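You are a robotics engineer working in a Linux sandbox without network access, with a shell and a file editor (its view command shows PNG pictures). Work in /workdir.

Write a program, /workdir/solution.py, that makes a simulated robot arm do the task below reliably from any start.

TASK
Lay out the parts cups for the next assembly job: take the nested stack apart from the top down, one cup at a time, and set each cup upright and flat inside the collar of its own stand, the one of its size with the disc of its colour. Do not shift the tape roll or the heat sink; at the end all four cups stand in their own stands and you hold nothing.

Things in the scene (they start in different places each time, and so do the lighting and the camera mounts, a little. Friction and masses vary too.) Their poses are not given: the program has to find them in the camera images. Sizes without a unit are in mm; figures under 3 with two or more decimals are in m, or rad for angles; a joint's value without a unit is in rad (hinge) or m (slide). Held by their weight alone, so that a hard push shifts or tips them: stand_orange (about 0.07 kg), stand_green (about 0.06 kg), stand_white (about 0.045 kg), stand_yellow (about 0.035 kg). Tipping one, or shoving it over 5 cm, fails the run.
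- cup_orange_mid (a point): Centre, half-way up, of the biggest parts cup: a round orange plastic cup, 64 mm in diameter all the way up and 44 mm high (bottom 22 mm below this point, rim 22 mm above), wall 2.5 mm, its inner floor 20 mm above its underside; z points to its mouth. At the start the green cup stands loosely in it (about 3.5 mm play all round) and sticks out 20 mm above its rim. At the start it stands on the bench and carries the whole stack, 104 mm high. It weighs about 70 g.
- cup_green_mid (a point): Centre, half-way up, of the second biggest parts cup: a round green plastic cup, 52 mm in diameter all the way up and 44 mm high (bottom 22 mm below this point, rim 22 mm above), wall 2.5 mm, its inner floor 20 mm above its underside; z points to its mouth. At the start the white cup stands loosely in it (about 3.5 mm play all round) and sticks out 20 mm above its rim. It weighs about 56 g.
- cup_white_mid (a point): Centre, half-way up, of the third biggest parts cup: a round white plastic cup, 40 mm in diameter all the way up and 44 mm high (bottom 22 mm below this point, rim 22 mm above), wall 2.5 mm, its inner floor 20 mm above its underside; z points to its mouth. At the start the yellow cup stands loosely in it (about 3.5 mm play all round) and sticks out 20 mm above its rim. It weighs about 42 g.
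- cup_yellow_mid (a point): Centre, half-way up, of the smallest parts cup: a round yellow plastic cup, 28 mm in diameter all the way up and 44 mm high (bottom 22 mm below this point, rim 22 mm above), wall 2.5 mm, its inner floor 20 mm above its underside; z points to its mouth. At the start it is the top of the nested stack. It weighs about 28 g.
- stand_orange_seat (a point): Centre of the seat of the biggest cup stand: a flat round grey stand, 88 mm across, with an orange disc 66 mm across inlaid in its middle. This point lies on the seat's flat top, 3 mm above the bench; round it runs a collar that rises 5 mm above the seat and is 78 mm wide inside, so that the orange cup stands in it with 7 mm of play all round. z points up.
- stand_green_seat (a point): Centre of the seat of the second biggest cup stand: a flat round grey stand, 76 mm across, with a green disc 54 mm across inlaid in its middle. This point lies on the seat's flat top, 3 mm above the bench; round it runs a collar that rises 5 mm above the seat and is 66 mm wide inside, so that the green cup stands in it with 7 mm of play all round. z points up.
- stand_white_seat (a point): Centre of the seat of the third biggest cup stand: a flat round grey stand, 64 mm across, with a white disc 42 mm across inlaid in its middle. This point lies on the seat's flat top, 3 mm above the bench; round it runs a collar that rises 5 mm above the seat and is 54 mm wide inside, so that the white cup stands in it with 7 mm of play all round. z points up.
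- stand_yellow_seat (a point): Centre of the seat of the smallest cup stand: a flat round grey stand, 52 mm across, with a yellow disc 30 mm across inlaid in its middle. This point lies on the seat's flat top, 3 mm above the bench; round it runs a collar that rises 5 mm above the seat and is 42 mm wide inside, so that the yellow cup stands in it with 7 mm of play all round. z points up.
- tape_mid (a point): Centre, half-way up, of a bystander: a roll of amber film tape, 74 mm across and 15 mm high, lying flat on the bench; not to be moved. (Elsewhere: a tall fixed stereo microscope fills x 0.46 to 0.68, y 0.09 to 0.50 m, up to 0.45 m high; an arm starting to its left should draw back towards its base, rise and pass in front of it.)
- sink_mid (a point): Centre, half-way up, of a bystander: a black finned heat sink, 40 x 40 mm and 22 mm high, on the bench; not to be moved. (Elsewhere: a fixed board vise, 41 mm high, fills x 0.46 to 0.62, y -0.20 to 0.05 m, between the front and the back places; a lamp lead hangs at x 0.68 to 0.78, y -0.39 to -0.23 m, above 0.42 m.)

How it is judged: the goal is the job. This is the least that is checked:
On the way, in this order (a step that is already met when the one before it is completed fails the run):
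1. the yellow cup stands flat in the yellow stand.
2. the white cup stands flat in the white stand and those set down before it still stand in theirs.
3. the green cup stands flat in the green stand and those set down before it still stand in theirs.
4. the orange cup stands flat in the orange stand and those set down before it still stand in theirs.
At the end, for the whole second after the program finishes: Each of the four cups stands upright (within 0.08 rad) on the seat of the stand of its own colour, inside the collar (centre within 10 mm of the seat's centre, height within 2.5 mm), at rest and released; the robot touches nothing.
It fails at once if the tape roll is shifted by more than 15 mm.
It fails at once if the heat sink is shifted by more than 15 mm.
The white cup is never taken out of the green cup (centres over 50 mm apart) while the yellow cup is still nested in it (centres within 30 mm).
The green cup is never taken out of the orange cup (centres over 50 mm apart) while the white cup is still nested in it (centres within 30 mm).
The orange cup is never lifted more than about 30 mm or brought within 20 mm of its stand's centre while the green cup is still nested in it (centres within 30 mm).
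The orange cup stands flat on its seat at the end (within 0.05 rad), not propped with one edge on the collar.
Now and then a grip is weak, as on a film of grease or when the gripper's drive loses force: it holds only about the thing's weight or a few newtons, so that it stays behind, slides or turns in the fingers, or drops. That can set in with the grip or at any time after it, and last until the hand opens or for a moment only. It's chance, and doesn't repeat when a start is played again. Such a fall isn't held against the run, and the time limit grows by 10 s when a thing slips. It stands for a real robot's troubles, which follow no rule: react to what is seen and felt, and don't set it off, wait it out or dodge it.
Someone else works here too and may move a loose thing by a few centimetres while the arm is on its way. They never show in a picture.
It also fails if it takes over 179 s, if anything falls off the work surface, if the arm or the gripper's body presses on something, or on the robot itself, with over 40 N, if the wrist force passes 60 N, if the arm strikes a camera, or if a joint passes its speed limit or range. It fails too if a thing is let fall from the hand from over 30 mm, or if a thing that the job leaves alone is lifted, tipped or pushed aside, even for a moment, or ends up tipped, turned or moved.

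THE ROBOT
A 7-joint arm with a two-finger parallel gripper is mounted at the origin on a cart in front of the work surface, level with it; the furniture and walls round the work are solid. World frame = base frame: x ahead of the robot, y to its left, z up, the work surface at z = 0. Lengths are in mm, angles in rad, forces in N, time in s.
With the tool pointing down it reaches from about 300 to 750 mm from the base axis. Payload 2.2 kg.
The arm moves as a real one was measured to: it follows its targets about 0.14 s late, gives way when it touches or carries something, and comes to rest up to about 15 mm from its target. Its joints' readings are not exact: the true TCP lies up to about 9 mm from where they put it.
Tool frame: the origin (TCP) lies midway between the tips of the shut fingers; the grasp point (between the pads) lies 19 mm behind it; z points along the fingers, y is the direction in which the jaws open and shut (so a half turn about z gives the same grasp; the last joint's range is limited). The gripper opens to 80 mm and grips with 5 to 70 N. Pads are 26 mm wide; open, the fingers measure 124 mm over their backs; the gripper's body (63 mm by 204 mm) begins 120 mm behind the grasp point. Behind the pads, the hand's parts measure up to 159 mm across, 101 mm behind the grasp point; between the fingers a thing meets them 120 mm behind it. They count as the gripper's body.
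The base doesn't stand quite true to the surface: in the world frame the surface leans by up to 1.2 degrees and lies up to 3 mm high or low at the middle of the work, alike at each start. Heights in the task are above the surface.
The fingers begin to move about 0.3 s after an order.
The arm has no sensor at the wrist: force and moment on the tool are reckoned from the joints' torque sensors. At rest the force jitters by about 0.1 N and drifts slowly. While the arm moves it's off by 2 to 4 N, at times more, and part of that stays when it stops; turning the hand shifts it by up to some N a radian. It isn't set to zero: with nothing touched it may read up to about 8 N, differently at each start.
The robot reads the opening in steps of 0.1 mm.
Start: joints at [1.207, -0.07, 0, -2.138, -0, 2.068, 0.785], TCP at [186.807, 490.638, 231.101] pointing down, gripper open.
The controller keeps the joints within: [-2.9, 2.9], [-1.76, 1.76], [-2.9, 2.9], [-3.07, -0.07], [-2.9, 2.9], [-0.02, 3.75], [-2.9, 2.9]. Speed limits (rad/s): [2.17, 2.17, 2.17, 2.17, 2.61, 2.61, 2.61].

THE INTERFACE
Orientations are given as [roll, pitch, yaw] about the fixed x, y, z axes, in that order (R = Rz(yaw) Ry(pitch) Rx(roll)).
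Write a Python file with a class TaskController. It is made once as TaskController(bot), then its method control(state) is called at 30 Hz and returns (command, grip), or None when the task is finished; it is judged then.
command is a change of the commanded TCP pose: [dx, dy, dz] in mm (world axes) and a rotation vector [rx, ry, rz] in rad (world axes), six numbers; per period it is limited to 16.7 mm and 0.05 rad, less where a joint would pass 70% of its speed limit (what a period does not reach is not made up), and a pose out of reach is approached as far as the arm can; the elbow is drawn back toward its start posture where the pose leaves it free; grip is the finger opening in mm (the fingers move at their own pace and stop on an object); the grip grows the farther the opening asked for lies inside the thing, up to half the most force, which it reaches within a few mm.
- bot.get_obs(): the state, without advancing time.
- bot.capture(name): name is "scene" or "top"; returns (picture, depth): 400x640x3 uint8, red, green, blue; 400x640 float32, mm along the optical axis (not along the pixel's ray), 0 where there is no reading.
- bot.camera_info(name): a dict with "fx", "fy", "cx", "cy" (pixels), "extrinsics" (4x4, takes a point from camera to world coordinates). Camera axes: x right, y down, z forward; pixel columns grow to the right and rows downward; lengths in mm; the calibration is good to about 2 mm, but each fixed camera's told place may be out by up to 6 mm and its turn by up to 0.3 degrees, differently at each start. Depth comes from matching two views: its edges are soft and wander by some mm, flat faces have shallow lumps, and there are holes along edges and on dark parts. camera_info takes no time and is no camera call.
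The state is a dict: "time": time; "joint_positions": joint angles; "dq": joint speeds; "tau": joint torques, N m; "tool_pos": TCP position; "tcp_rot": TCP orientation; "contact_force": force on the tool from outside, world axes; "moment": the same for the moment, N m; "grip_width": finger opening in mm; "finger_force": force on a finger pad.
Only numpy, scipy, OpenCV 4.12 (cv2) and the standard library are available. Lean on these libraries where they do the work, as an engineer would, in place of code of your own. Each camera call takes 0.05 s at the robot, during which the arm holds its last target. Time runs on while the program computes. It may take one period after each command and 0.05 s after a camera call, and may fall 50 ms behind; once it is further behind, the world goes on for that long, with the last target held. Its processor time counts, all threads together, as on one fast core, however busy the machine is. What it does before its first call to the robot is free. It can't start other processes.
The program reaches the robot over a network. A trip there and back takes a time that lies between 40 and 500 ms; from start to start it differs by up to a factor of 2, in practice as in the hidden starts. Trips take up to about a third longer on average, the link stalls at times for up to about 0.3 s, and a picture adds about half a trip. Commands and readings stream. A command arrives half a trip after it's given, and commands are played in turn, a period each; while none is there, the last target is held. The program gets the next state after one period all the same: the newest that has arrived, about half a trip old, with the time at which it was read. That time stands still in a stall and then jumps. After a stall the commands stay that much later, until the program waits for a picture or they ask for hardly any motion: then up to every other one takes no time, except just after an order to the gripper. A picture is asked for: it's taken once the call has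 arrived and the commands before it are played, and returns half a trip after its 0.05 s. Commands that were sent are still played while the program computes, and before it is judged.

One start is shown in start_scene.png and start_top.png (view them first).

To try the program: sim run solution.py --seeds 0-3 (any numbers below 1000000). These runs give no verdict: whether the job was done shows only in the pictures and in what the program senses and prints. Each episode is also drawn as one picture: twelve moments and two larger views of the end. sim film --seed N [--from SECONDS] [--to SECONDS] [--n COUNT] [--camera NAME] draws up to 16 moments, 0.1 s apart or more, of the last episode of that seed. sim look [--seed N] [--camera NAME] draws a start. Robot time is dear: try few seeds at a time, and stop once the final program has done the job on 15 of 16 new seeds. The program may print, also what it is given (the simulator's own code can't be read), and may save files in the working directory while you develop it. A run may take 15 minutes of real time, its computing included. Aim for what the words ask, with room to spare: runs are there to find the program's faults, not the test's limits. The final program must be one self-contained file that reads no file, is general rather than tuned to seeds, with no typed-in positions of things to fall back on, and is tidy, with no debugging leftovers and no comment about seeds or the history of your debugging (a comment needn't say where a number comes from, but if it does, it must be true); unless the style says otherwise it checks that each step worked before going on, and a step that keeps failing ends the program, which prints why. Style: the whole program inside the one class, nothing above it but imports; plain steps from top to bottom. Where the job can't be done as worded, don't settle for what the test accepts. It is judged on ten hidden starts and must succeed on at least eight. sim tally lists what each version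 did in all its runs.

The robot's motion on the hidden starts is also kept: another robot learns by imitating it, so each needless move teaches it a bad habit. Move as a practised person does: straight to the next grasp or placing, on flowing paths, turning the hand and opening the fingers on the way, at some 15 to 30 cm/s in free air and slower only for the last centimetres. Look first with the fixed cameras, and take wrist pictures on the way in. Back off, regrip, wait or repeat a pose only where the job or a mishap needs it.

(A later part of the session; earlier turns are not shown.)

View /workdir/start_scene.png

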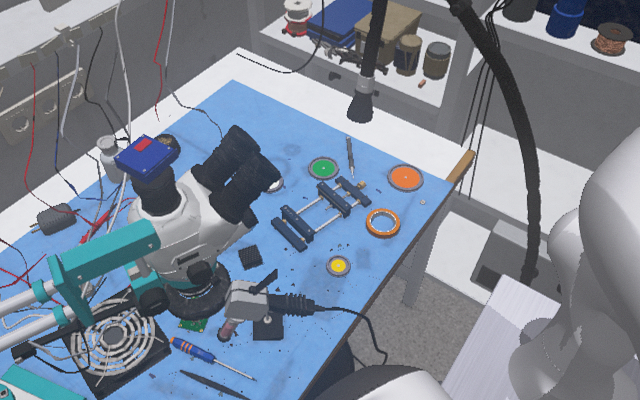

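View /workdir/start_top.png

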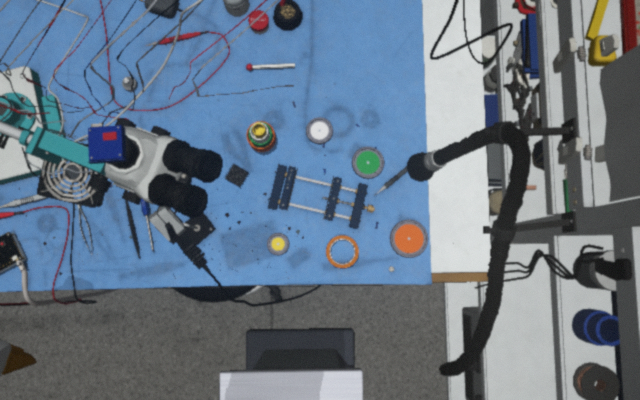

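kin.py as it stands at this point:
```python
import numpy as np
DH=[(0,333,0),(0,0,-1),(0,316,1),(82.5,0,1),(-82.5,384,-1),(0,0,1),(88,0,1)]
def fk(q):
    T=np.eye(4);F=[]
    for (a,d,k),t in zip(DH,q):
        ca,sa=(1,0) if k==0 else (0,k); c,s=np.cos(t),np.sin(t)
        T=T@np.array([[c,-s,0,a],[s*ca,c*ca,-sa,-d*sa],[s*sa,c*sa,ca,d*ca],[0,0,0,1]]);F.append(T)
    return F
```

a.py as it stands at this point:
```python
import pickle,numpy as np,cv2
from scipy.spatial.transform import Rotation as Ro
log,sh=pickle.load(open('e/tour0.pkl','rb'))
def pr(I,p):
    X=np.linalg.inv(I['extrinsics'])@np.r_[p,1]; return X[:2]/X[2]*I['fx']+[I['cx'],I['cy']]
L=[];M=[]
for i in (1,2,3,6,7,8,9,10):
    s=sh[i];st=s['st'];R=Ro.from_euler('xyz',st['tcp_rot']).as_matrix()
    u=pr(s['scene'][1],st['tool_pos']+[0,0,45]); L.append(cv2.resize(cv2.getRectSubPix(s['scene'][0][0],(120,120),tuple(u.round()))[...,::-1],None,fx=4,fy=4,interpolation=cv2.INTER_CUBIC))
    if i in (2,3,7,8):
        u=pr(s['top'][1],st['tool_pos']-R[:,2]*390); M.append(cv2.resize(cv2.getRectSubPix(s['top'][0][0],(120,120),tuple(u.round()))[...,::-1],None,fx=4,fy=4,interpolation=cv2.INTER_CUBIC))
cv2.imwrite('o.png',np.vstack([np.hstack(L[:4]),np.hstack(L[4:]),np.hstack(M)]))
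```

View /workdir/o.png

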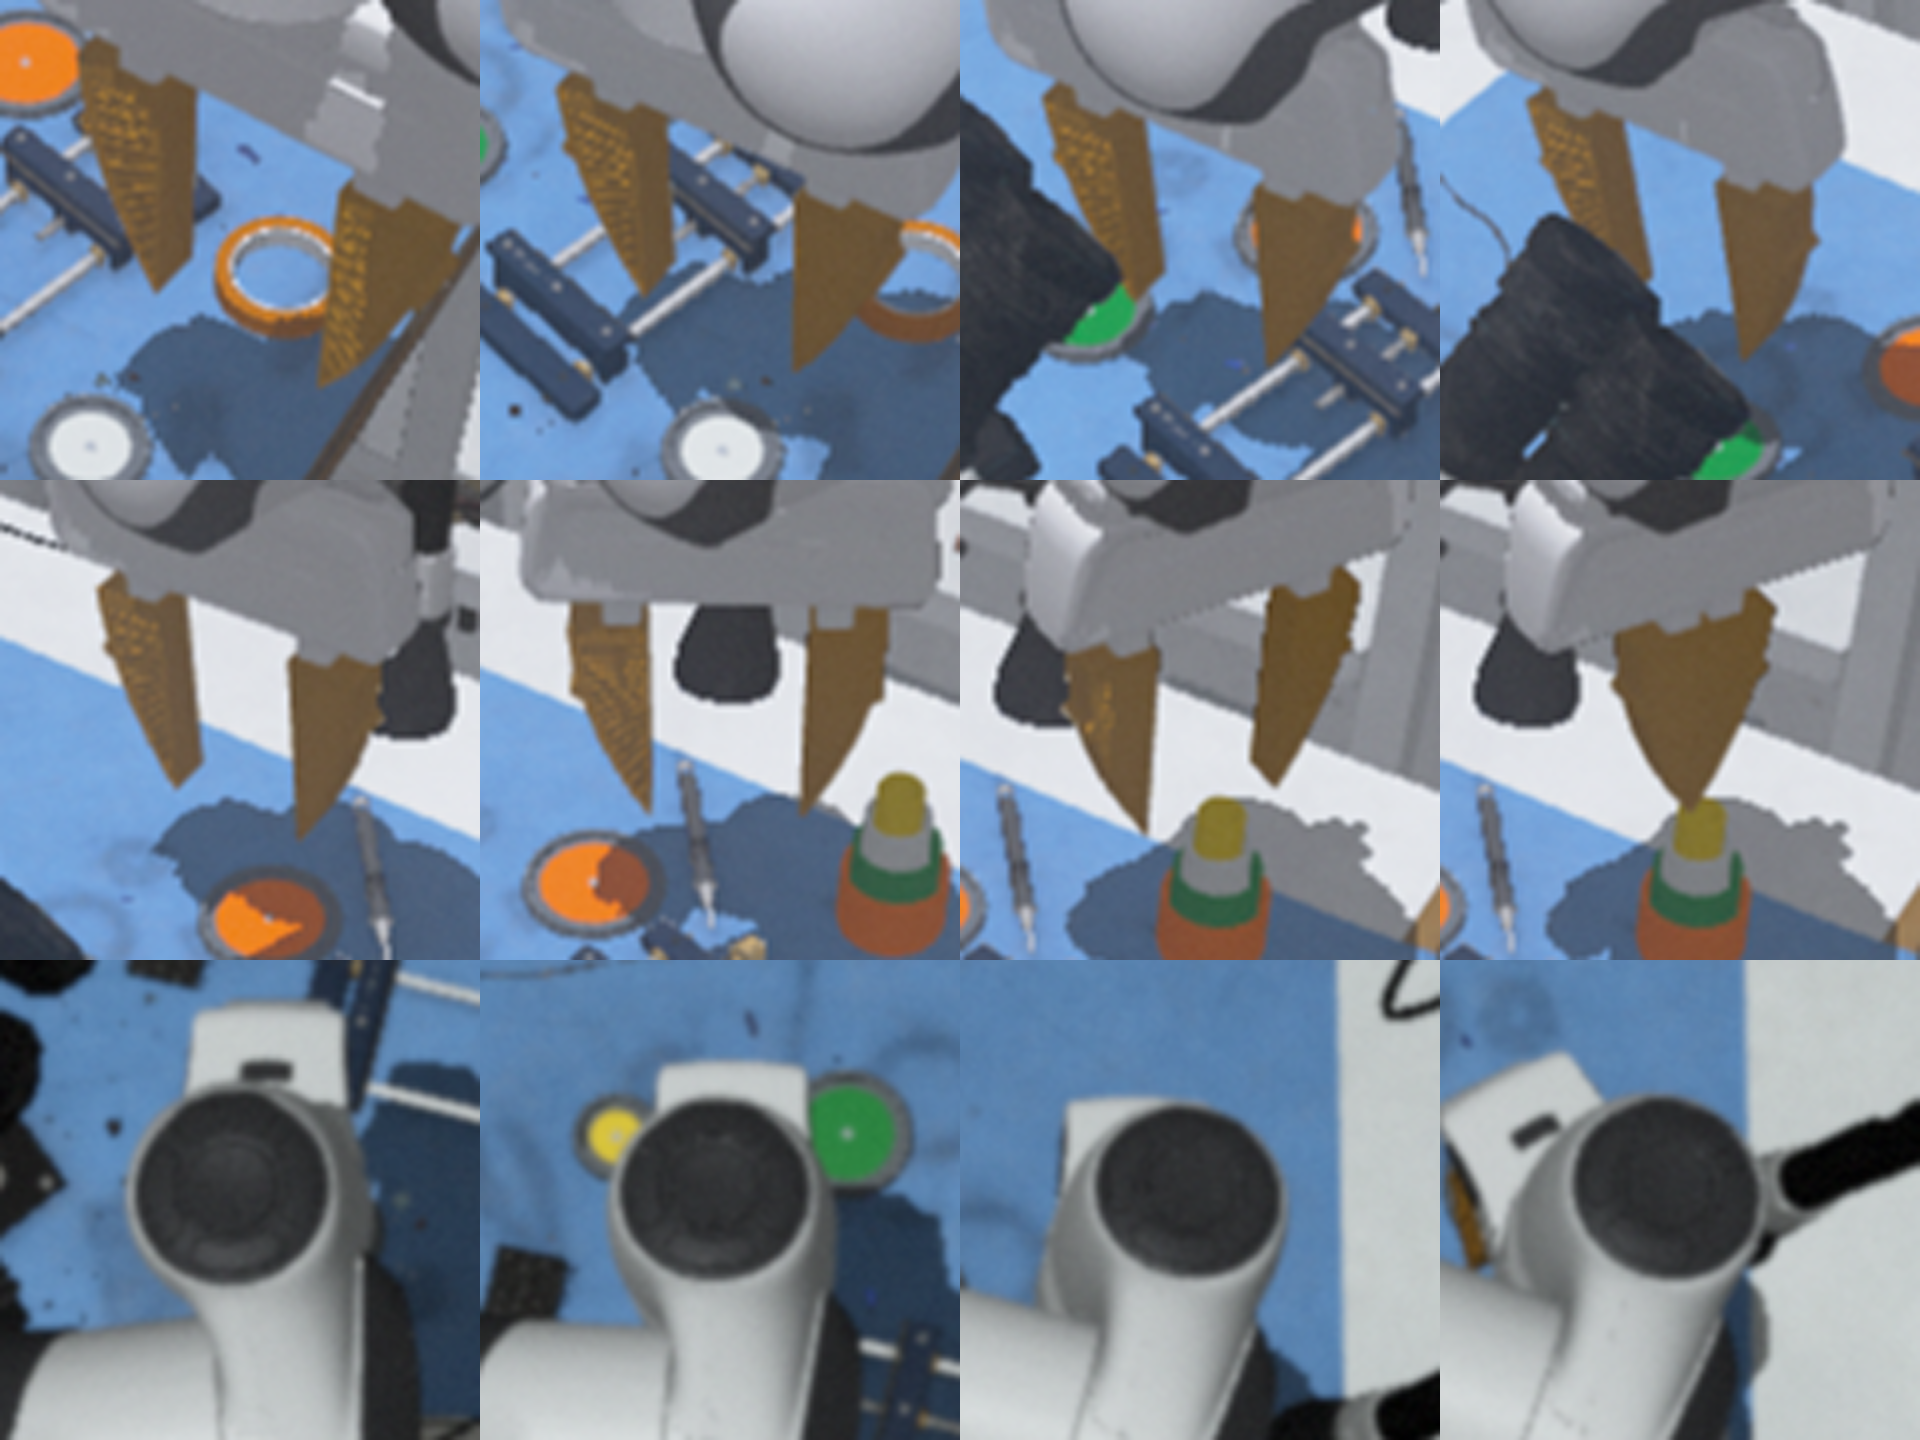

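```bash
cd /workdir; cat >> kin.py <<'E'
from scipy.spatial.transform import Rotation as Ro
TOOL=np.eye(4);TOOL[:3,:3]=Ro.from_euler('z',-np.pi/4).as_matrix();TOOL[2,3]=312.3
def jac(q):
    F=fk(q);T=F[-1]@TOOL
    Z=np.array([f[:3,2] for f in F]);O=np.array([f[:3,3] for f in F])
    return T,np.vstack([np.cross(Z,T[:3,3]-O).T,Z.T])
E
cat > plot.py <<'E'
import cv2,numpy as np
def plot(rows,fn,W=1800,h=170):
    o=np.full((h*len(rows),W,3),255,'u1')
    for i,(name,t,ys) in enumerate(rows):
        lo=min(np.min(y) for y in ys);hi=max(np.max(y) for y in ys)+1e-9
        X=(t-t[0])/(t[-1]-t[0])*(W-1)
        for s in range(int(t[0])+1,int(t[-1])+1):
            x=int((s-t[0])/(t[-1]-t[0])*(W-1)); cv2.line(o,(x,i*h),(x,i*h+h),(230,230,230)); cv2.putText(o,str(s),(x,i*h+h-3),0,.35,(0,0,0))
        z=int(i*h+h-5-(0-lo)/(hi-lo)*(h-10))
        if lo<0<hi: cv2.line(o,(0,z),(W,z),(150,150,150))
        for y,c in zip(ys,[(0,0,255),(0,150,0),(255,0,0),(0,0,0)]):
            cv2.polylines(o,[np.c_[X,i*h+h-5-(y-lo)/(hi-lo)*(h-10)].astype('i4')],False,c,1,cv2.LINE_AA)
        cv2.putText(o,'%s %.3g..%.3g'%(name,lo,hi),(5,i*h+15),0,.5,(0,0,0)); o[i*h]=0
    cv2.imwrite(fn,o)
E
cat > a.py <<'E'
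import pickle,numpy as np
from kin import *; from plot import plot
log,sh=pickle.load(open('e/tour0.pkl','rb'))
t=np.array([s['time'] for s,p in log]);P=np.array([p for s,p in log]);Q=np.array([s['joint_positions'] for s,p in log])
DQ=np.array([s['dq'] for s,p in log])
E=[]
for i in range(len(t)):
    T,J=jac(Q[i]);p=P[max(i-10,0)]
    e=np.r_[T[:3,3]-p[:3],(Ro.from_matrix(T[:3,:3])*Ro.from_euler('xyz',[np.pi,0,p[3]]).inv()).as_rotvec()]
    E.append(np.insert(np.linalg.solve(np.delete(J,2,1),e),2,0))
E=np.array(E);n=np.arange(len(t))/30
plot([('q%d'%(j+1),n,[E[:,j]*1e3,DQ[:,j]/abs(DQ[:,j]).max()*10]) for j in (0,1,3,4,5,6)],'o.png')
E
python3 a.py
```

View /workdir/o.png

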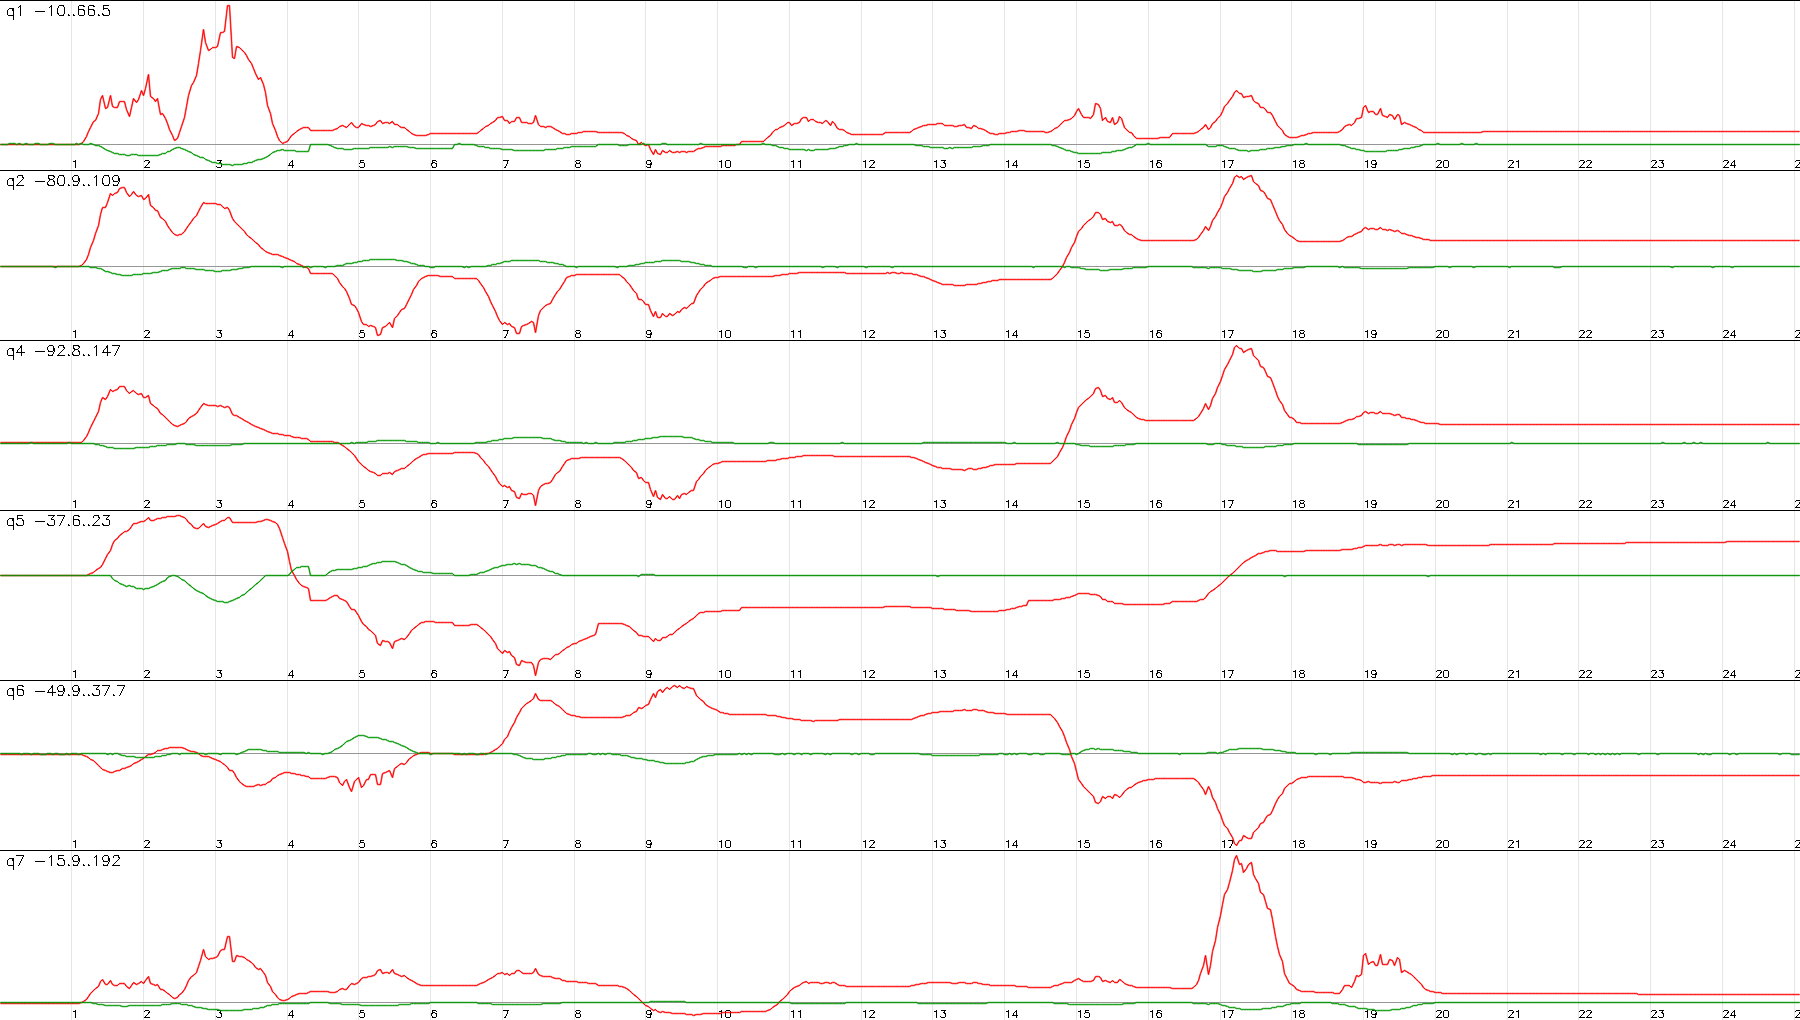

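```bash
cd /workdir; cat > tour2.py <<'E'
import numpy as np, pickle, os
from scipy.spatial.transform import Rotation as Ro
class TaskController:
    def __init__(s,bot):
        s.bot=bot; s.g=s.run(); s.log=[]; s.shots=[]; s.grip=80; s.touch=[]
    def control(s,st):
        s.st=st
        c=next(s.g,None)
        if c is None:
            pickle.dump((s.log,s.shots,s.touch),open('e/cal%d.pkl'%os.getpid(),'wb')); return None
        s.log.append((st,s.p.copy())); return c,s.grip
    def to(s,p):
        R=lambda p:Ro.from_euler('xyz',[np.pi,p[4],p[3]])
        c=np.r_[p[:3]-s.p[:3],(R(p)*R(s.p).inv()).as_rotvec()]; s.p=p; return c
    def go(s,q,T):
        q=np.array(q,float); q[3:]=np.radians(q[3:]); a=s.p.copy(); n=int(T*30)
        for i in range(1,n+1):
            u=i/n; u=u*u*(3-2*u); yield s.to(a+(q-a)*u)
    def wait(s,T):
        for i in range(int(T*30)): yield [0]*6
    def shot(s):
        yield from s.wait(.7)
        s.shots.append({**{c:(s.bot.capture(c),s.bot.camera_info(c)) for c in ('top','scene')},'st':s.bot.get_obs(),'p':s.p.copy()})
    def tap(s,q):
        s.grip=0
        yield from s.go(q,1.3)
        yield from s.go([q[0],q[1],28,q[3],q[4]],1.2); yield from s.shot()
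        F=[]
        while s.p[2]>-25:
            yield s.to(s.p-[0,0,.5,0,0]); F.append(s.st['contact_force'][2])
            if len(F)>30 and F[-1]-np.median(F)>4: break
        yield from s.wait(.6); s.touch.append(s.st); print(s.p,s.st['tool_pos'],s.st['contact_force'],np.median(F))
        yield from s.go(q,1.2); s.grip=80
    def run(s):
        s.p=np.r_[s.st['tool_pos'],s.st['tcp_rot'][2],0]
        yield from s.shot()
        yield from s.go([270,280,240,69,0],1.2)
        yield from s.go([350,40,200,100,0],1.3)
        for q,g in (([438,25,135,120,0],50),([520,-20,135,120,-15],80),([683,-62,135,90,-18],60),([607,-140,135,120,0],70)):
            s.grip=g; yield from s.go(q,1.2); yield from s.shot()
        yield from s.tap([740,-130,135,110,0])
        for q,g in (([560,-120,135,90,15],40),([458,-220,135,120,0],80),([450,-200,135,30,-15],60)):
            s.grip=g; yield from s.go(q,1.5); yield from s.shot()
        yield from s.tap([372,-200,135,100,0])
E
sim run tour2.py --seeds 10-12; ls e
```

```text
seed 10: ran (38.73 s)
  peaks (forces smoothed over 0.04 s; joint_speed as a share of its limit): {'wrist_N': 6.18, 'joint_speed': 0.45}
  printed:
    [ 740.         -130.           -4.5           1.91986218    0.        ] [ 739.15636291 -127.73195378    6.16769056] [-2.59486742  0.26318682  7.47964392] 2.079086643975528
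    [ 372.         -200.           -8.            1.74532925    0.        ] [ 371.32881414 -197.02339542   -0.43406806] [-1.71262123  1.68776601  8.80608463] 2.3018383959506226
seed 11: ran (39.04 s)
  peaks (forces smoothed over 0.04 s; joint_speed as a share of its limit): {'wrist_N': 6.2, 'joint_speed': 0.45}
  printed:
    [ 740.         -130.           -3.            1.91986218    0.        ] [ 739.17527321 -127.72800771    6.22859815] [0.33854798 1.06687831 4.11339968] -0.9615233218593086
    [ 372.         -200.           -8.5           1.74532925    0.        ] [ 371.32962863 -197.02340058   -0.43554647] [-1.707405    1.68142224  4.77351658] -0.3169134535664551
seed 12: ran (38.25 s, 0.05 s of it while the program computed)
  peaks (forces smoothed over 0.04 s; joint_speed as a share of its limit): {'wrist_N': 6.26, 'joint_speed': 0.46}
  printed:
    [ 740.         -130.           -2.5           1.91986218    0.        ] [ 739.13776893 -127.7304776     6.25420878] [0.66723078 0.94820884 5.29898432] -0.2057174964701917
    [ 372.         -200.           -9.5           1.74532925    0.        ] [ 371.33058846 -197.0368332    -0.43476984] [0.17313218 0.76312423 5.85136727] -0.27348299409328136
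seed 10 drawn, picture: /workdir/pics/film_10_10.png
seed 11 drawn, picture: /workdir/pics/film_10_11.png
seed 12 drawn, picture: /workdir/pics/film_10_12.png
3 run
cal1166.pkl
cal1168.pkl
cal1170.pkl
tour0.pkl
```

```bash
cd /workdir; cat > vis.py <<'E'
import numpy as np,cv2
from kin import *
def tint(rgb,name):
    hsv=cv2.cvtColor(rgb,cv2.COLOR_RGB2HSV); h,s,v=hsv[...,0],hsv[...,1],hsv[...,2]
    ramp=lambda a,lo,hi:np.clip((a-lo)/(hi-lo),0,1)
    band={'yellow':(46,68),'green':(105,160),'orange':(8,35),'finger':(27,41),'blue':(190,230)}
    if name in band:
        lo,hi=band[name]; return ramp(h,lo-6,lo)*ramp(h,hi+6,hi)*ramp(s,.2,.45)*ramp(v,.05,.12)
    n=ramp(s,.35,.15)
    if name=='cap': return ramp(v,.45,.3)*n
    if name=='white': return n*ramp(v,.5,.7)
    return n*ramp(v,.1,.2)
def proj(I,c,P):
    E=I['extrinsics'];R=Ro.from_rotvec(c[3:]).as_matrix()@E[:3,:3]
    X=(P-E[:3,3]-c[:3])@R; return X[...,:2]/X[...,2:]*I['fx']+[I['cx'],I['cy']]
def outline(px):
    h=cv2.convexHull(px.astype('f4'))[:,0].astype(float); h=np.vstack([h,h[:1]]); d=np.diff(h,axis=0); l=np.hypot(*d.T); L=np.r_[0,l.cumsum()]
    s=np.arange(.3,L[-1],1.5); k=np.searchsorted(L,s)-1; t=d[k]/l[k,None]
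    return h[k]+t*(s-L[k])[:,None],np.c_[t[:,1],-t[:,0]]
def samp(im,p): return cv2.remap(im,p[...,0].astype('f4'),p[...,1].astype('f4'),cv2.INTER_LINEAR)
def coarse(parts,reach):
    sh=np.stack(np.meshgrid(np.arange(-reach,reach+1),np.arange(-reach,reach+1)),-1).reshape(-1,1,2)
    sc=sum((samp(m,p-1.5*n+sh)-samp(m,p+1.5*n+sh)).mean(1) for m,p,n in parts)
    return sh[sc.argmax(),0].astype(float),sc.max()/len(parts)
def edges(rgb,m,p,n):
    t=np.linspace(-2.25,2.25,10); g=p[:,None]+t[:,None]*n[:,None]
    c=samp(rgb,g);M=samp(m,g); d=c[:,0]-c[:,-1]
    f=np.clip(((c-c[:,-1:])*d[:,None]).sum(2)/((d*d).sum(1)[:,None]+1e-6),0,1)
    return (f.sum(1)-5)*.5,np.clip(M[:,0]-M[:,-1],0,1)
A=np.linspace(0,2*np.pi,32,endpoint=False);CIRC=np.c_[np.cos(A),np.sin(A),0*A]
def finger(f,w,side):
    zs=[0,-20,-45,-70]; 
    P=[]
    for z,t in zip(zs,f[2:6]):
        hw=f[0]+(f[1]-f[0])*z/-70
        P+=[[f[6]+a*hw,side*(w/2+f[7]+b),z+f[8]] for a in (-1,1) for b in (0,t)]
    return np.array(P)
def cap(c): return (CIRC*[c[0],c[5],1])@Ro.from_euler('y',c[1]).as_matrix().T+c[2:5]
def tf(T,P): return P@T[:3,:3].T+T[:3,3]
E
cat > fit.py <<'E'
import pickle,glob
from vis import *
from scipy.optimize import least_squares
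np.set_printoptions(suppress=True,linewidth=200,precision=3)
runs=[pickle.load(open(f,'rb')) for f in sorted(glob.glob('e/cal*.pkl'))+['e/tour0.pkl']]
# shared: finger 9, cap 6, dq 7, plane 3 ; per run: 12 + stands 8
NS=25;NR=20
x0=np.r_[[8,12,1,11,20,26,0,0,0],[36,0,88,78,0,36],np.zeros(10),np.zeros(NR*len(runs))]
sg=np.r_[[5,5,3,9,9,9,2,2,.3],[5,.5,10,10,5,5],[.01]*7,[2,.012,.012],np.tile(np.r_[[3.5]*3,[.003]*3,[3.5]*3,[.003]*3,[50]*8],len(runs))]
RAD=(14,20,26,32);NAM=('yellow','white','green','orange')
pl=lambda x,p:x[22]+x[23]*(p[0]-550)+x[24]*(p[1]+100)
def model(x,r,s,cam,kind,j):
    o=NS+NR*r;c=x[o:o+6] if cam=='top' else x[o+6:o+12]
    if kind=='stand':
        p=x[o+12+2*j:o+14+2*j];P=np.vstack([CIRC*(RAD[j]+12),CIRC*(RAD[j]+12)+[0,0,8]])+[*p,pl(x,p)]
    elif kind=='disc':
        p=x[o+12+2*j:o+14+2*j];P=CIRC*(RAD[j]+1)+[*p,pl(x,p)+3]
    else:
        F=fk(s['st']['joint_positions']+x[15:22])
        if kind=='cap':
            c_=x[9:15];P=tf(F[5],((CIRC*[c_[0],c_[5],1])@Ro.from_euler('y',c_[1]).as_matrix().T)[:,[0,2,1]]+c_[2:5])
        else: P=tf(F[6]@TOOL,finger(x[:9],s['st']['grip_width'],j))
    return proj(s[cam][1],c,P)
for r,run in enumerate(runs):
    s=run[1][0];rgb=s['top'][0][0].astype('f4')/255
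    for j in range(4):
        best=(0,)
        for p in ((672,48),(683,-62),(607,-168),(458,-250),(438,25)):
            o=NS+NR*r+12+2*j;x0[o:o+2]=p
            sh,sc=coarse([(tint(rgb,'grey'),*outline(model(x0,r,s,'top','stand',j))),(tint(rgb,NAM[j]),*outline(model(x0,r,s,'top','disc',j)))],12)
            if sc>best[0]: best=(sc,np.array(p)-sh[::-1]*2.27)
        x0[o:o+2]=best[1];print(r,j,best)
x=x0.copy()
for it in range(3):
  obs=[];tiles=[]
  for r,run in enumerate(runs):
    for k,s in enumerate(run[1]):
        items=[(c,kd,j,'grey' if kd=='stand' else NAM[j]) for c in ('top','scene') for kd in ('stand','disc') for j in range(4)] if k==0 else [('top','cap',0,'cap'),('scene','f',1,'finger'),('scene','f',-1,'finger')]
        for cam,kd,j,col in items:
            rgb=s[cam][0][0].astype('f4')/255;m=tint(rgb,col);px=model(x,r,s,cam,kd,j);p,n=outline(px)
            sh,sc=coarse([(m,p,n)],10 if it==0 else 1)
            if it==2: sh*=0
            if sc<.35: continue
            e,w=edges(rgb,m,p+sh,n);ok=w>.5
            if ok.sum()<8: continue
            obs.append((r,s,cam,kd,j,(p+sh+n*e[:,None])[ok]))
  def dist(px,E):
    h=cv2.convexHull(px.astype('f4'),returnPoints=False)[:,0];h=px[h];d=np.roll(h,-1,0)-h;n=np.c_[d[:,1],-d[:,0]]/np.hypot(*d.T)[:,None]
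    return ((E[:,None]-h)*n).sum(2).max(1)
  def res(x):
    R=[dist(model(x,*o[:5]),o[5])/.8 for o in obs]
    for r,run in enumerate(runs[:3]):
        for st in run[2]:
            p=(fk(st['joint_positions']+x[15:22])[6]@TOOL)[:3,3];R.append([(p[2]-pl(x,p))/TS])
    return np.concatenate(R)
  TS=1.
  for g in range(4):
    r0=res(x);J=np.array([(res(x+np.eye(len(x))[i]*sg[i]*1e-3)-r0)*1e3 for i in range(len(x))]).T;w=1/(1+(r0/.8)**2)
    u=(x-x0)/sg;x=x-sg*np.linalg.solve(J.T@(J*w[:,None])+np.eye(len(x)),J.T@(w*r0)+u)
  print(len(obs),np.median(abs(r0))*.8,r0[-6:]);print(x[:9],x[9:15],x[15:22]*1e3,x[22:25]*[1,1e3,1e3],sep='\n')
for r in range(len(runs)): print(x[NS+NR*r:][:12]*np.tile([1,1,1,1e3,1e3,1e3],2))
for kd in ('stand','disc','cap','f'):
  for cam in ('top','scene'):
    v=[np.median(dist(model(x,*o[:5]),o[5])) for o in obs if o[3]==kd and o[2]==cam]
    if v: print(kd,cam,len(v),np.mean(v),np.std(v))
for s in runs[0][1]:
    q=s['st']['joint_positions'];print(s['st']['tool_pos'].round(),((fk(q+x[15:22])[6]-fk(q)[6])@TOOL)[:3,3])
for o in [o for o in obs if o[0] in(0,3)][:96]:
    px=model(x,*o[:5]);c=px.mean(0).round();t=cv2.resize(cv2.getRectSubPix(o[1][o[2]][0][0],(65,65),tuple(c))[...,::-1],(195,195),interpolation=cv2.INTER_CUBIC)
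    for p in outline(px)[0]: t[tuple(np.clip((p-c)*3+97,0,194).round().astype(int)[::-1])]=(0,0,255)
    tiles.append(t)
while len(tiles)%10: tiles.append(t*0)
cv2.imwrite('o.png',np.vstack([np.hstack(tiles[i:i+10]) for i in range(0,len(tiles),10)]))
pickle.dump(x,open('e/x.pk','wb'))
E
time python3 fit.py
```

View /workdir/o.png

```text
0 0 (np.float32(0.8489764), array([ 609.27, -186.16]))
0 1 (np.float32(0.8764465), array([ 444.38, -263.62]))
0 2 (np.float32(0.83755445), array([689.81, -73.35]))
0 3 (np.float32(0.8302578), array([672.  ,  63.89]))
1 0 (np.float32(0.9489538), array([ 442.11, -254.54]))
1 1 (np.float32(0.87168247), array([447.08,  22.73]))
1 2 (np.float32(0.95089865), array([ 616.08, -174.81]))
1 3 (np.float32(0.92925906), array([689.81, -64.27]))
2 0 (np.float32(0.83059216), array([683.35,  54.81]))
2 1 (np.float32(0.8375495), array([698.89, -66.54]))
2 2 (np.float32(0.84968996), array([ 609.27, -181.62]))
2 3 (np.float32(0.8884231), array([438.  ,  36.35]))
3 0 (np.float32(0.8677223), array([694.7 ,  63.89]))
3 1 (np.float32(0.88961446), array([447.08,  22.73]))
3 2 (np.float32(0.9142301), array([696.62, -68.81]))
3 3 (np.float32(0.84636354), array([ 622.89, -188.43]))
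157 0.23302076418465456 [4.377 0.737 4.316 0.738 4.403 0.738]
[12.319 12.78   3.46  14.515 24.658 32.847 -0.191 -0.052 -0.613]
[35.038  0.207 88.331 71.922  1.5   33.983]
[ 4.142  0.305  4.221  0.407  2.911 -3.425  6.235]
[ 0.02  11.185 -8.56 ]
157 0.19533867038150055 [ 1.967 -0.034  1.906 -0.032  1.993 -0.033]
[12.721 12.952  2.531 13.768 24.404 32.909 -0.387 -0.122 -0.551]
[35.226  0.213 87.586 71.599  1.457 33.641]
[ 4.3    1.292  3.739  2.412  3.616 -7.103  5.799]
[  0.901  14.978 -10.174]
157 0.1870340769712484 [ 1.032 -0.137  0.971 -0.135  1.058 -0.136]
[12.744 12.809  2.136 13.504 24.224 32.81  -0.254 -0.097 -0.439]
[35.266  0.216 87.647 71.523  1.379 33.623]
[ 4.668  0.977  3.451  2.175  3.185 -6.931  6.862]
[ 1.531 16.983 -9.04 ]
[ 0.622 -1.097  0.273  1.876 -6.547 -2.136  2.482  1.247 -0.308 -0.101 -4.442 -1.551]
[-3.177  3.196  0.774 -4.397 -3.301 -0.257  0.347 -3.071 -1.077 -2.014 -0.646  1.745]
[ 0.728 -1.438  0.676 -2.513 -0.38   2.095  0.939  0.036  0.607  0.243 -0.082  1.051]
[-5.055 -0.515 -2.707 -0.314 -1.695  1.494  5.247  4.534 -2.107 -6.154 -1.61   1.072]
stand top 16 0.021846382014764517 0.0682320799952833
stand scene 12 -0.2066027664689047 0.1907796797556733
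disc top 16 0.09602044868737322 0.11681297985803402
disc scene 12 -0.030562600409082777 0.24258550631746487
cap top 37 -0.006794554654024247 0.07716211700088471
f scene 64 -0.001419852377897751 0.1219544171557388
[187. 491. 231.] [-5.132  0.494 -0.106]
[433.  25. 135.] [-1.405  3.409  0.037]
[517. -20. 131.] [-0.896  5.546  0.225]
[680. -59. 132.] [-0.517  7.084  0.269]
[ 613. -137.  129.] [-0.046  6.059 -0.261]
[ 739. -128.   26.] [-0.354  6.886 -0.357]
[ 564. -118.  129.] [-0.402  4.791 -0.334]
[ 463. -224.  128.] [ 0.874  4.735 -0.199]
[ 453. -202.  129.] [ 1.235  4.999 -0.133]
[ 371. -196.   28.] [ 0.665  3.694 -0.28 ]

real	1m9.291s
user	1m12.773s
sys	0m1.096s
```

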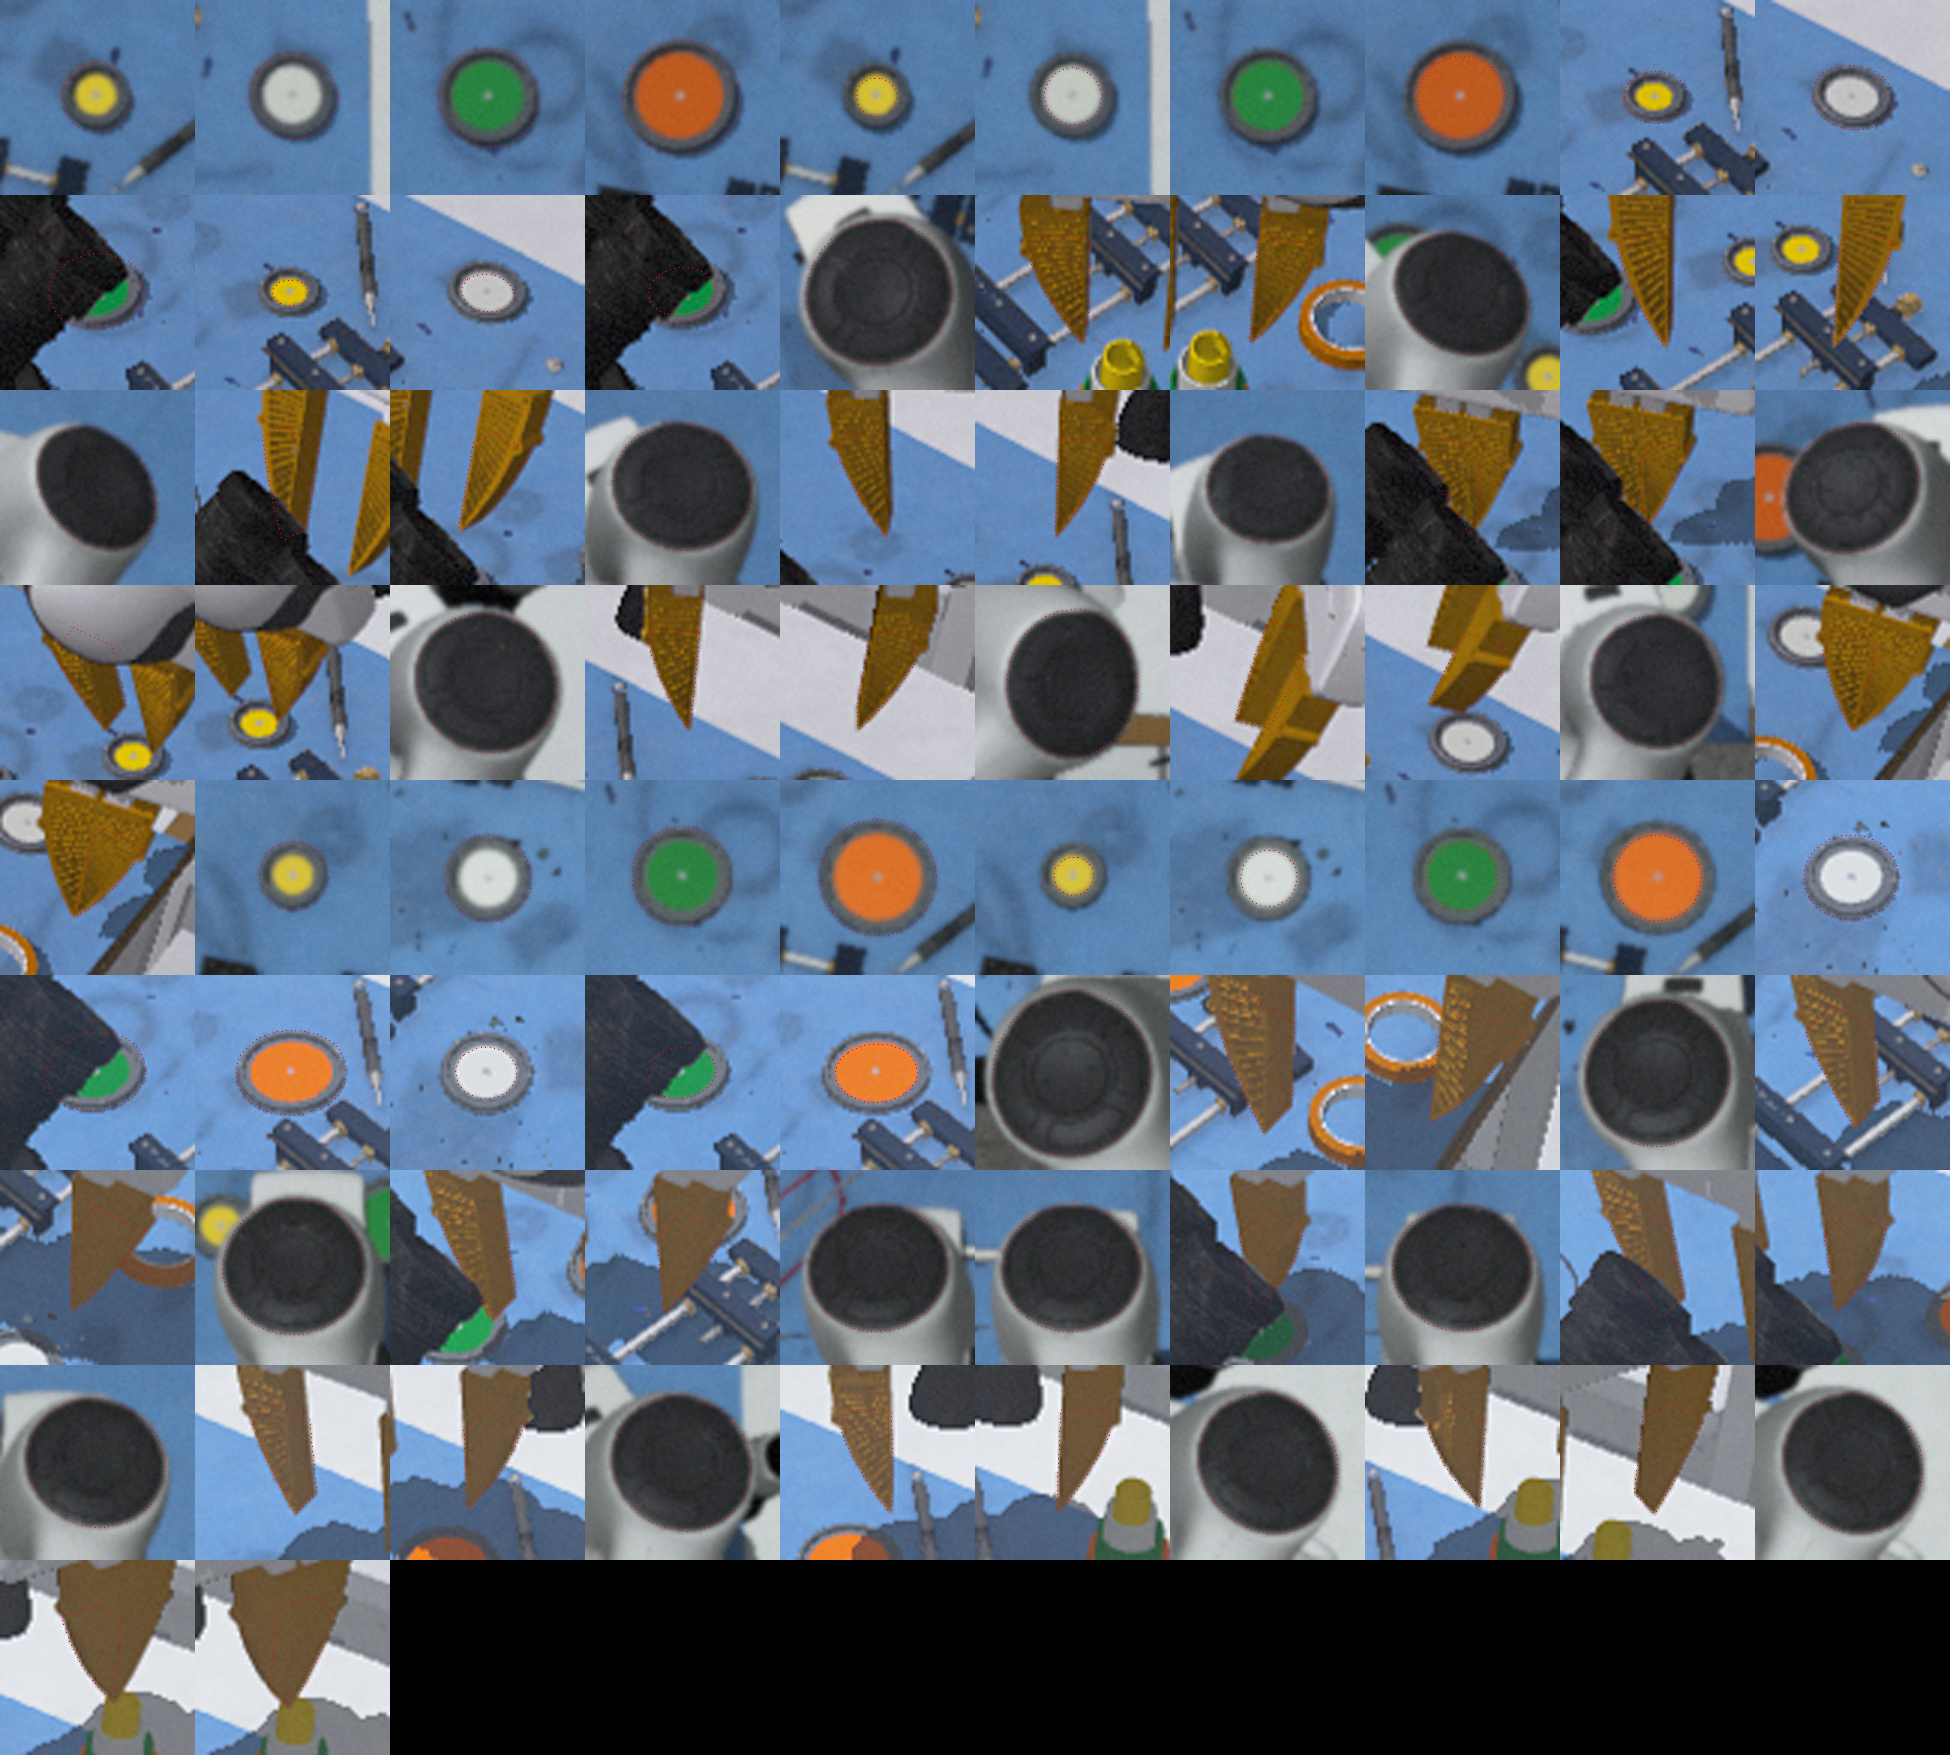

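```bash
cd /workdir; cat > a.py <<'E'
import pickle,numpy as np,glob
from kin import *; from plot import plot
log,sh,_=pickle.load(open(sorted(glob.glob('e/cal*'))[0],'rb'))
P=np.array([p for s,p in log]);X=np.array([s['tool_pos'] for s,p in log]);F=np.array([s['contact_force'] for s,p in log]);R=np.array([s['tcp_rot'] for s,p in log]);Q=np.array([s['joint_positions'] for s,p in log])
n=np.arange(len(P))/30
best=min((np.abs(X[k:]-P[:-k,:3]).mean(),k) for k in range(5,20));print(best);k=best[1]
Pd=np.vstack([P[:1]]*k+[P[:-k]]);E=np.clip(X-Pd[:,:3],-15,15)
plot([('pos',n,[P[:,0]-500,P[:,1],P[:,2]])]+[('e'+'xyz'[j],n,[E[:,j]]) for j in range(3)]+[('F',n,list(F.T)),('rot',n,[np.sin(R[:,0]),R[:,1]-Pd[:,4]]),('q3',n,[Q[:,2]])],'o.png')
E
python3 a.py
```

View /workdir/o.png

```text
(np.float64(3.7363240306048593), 12)
```

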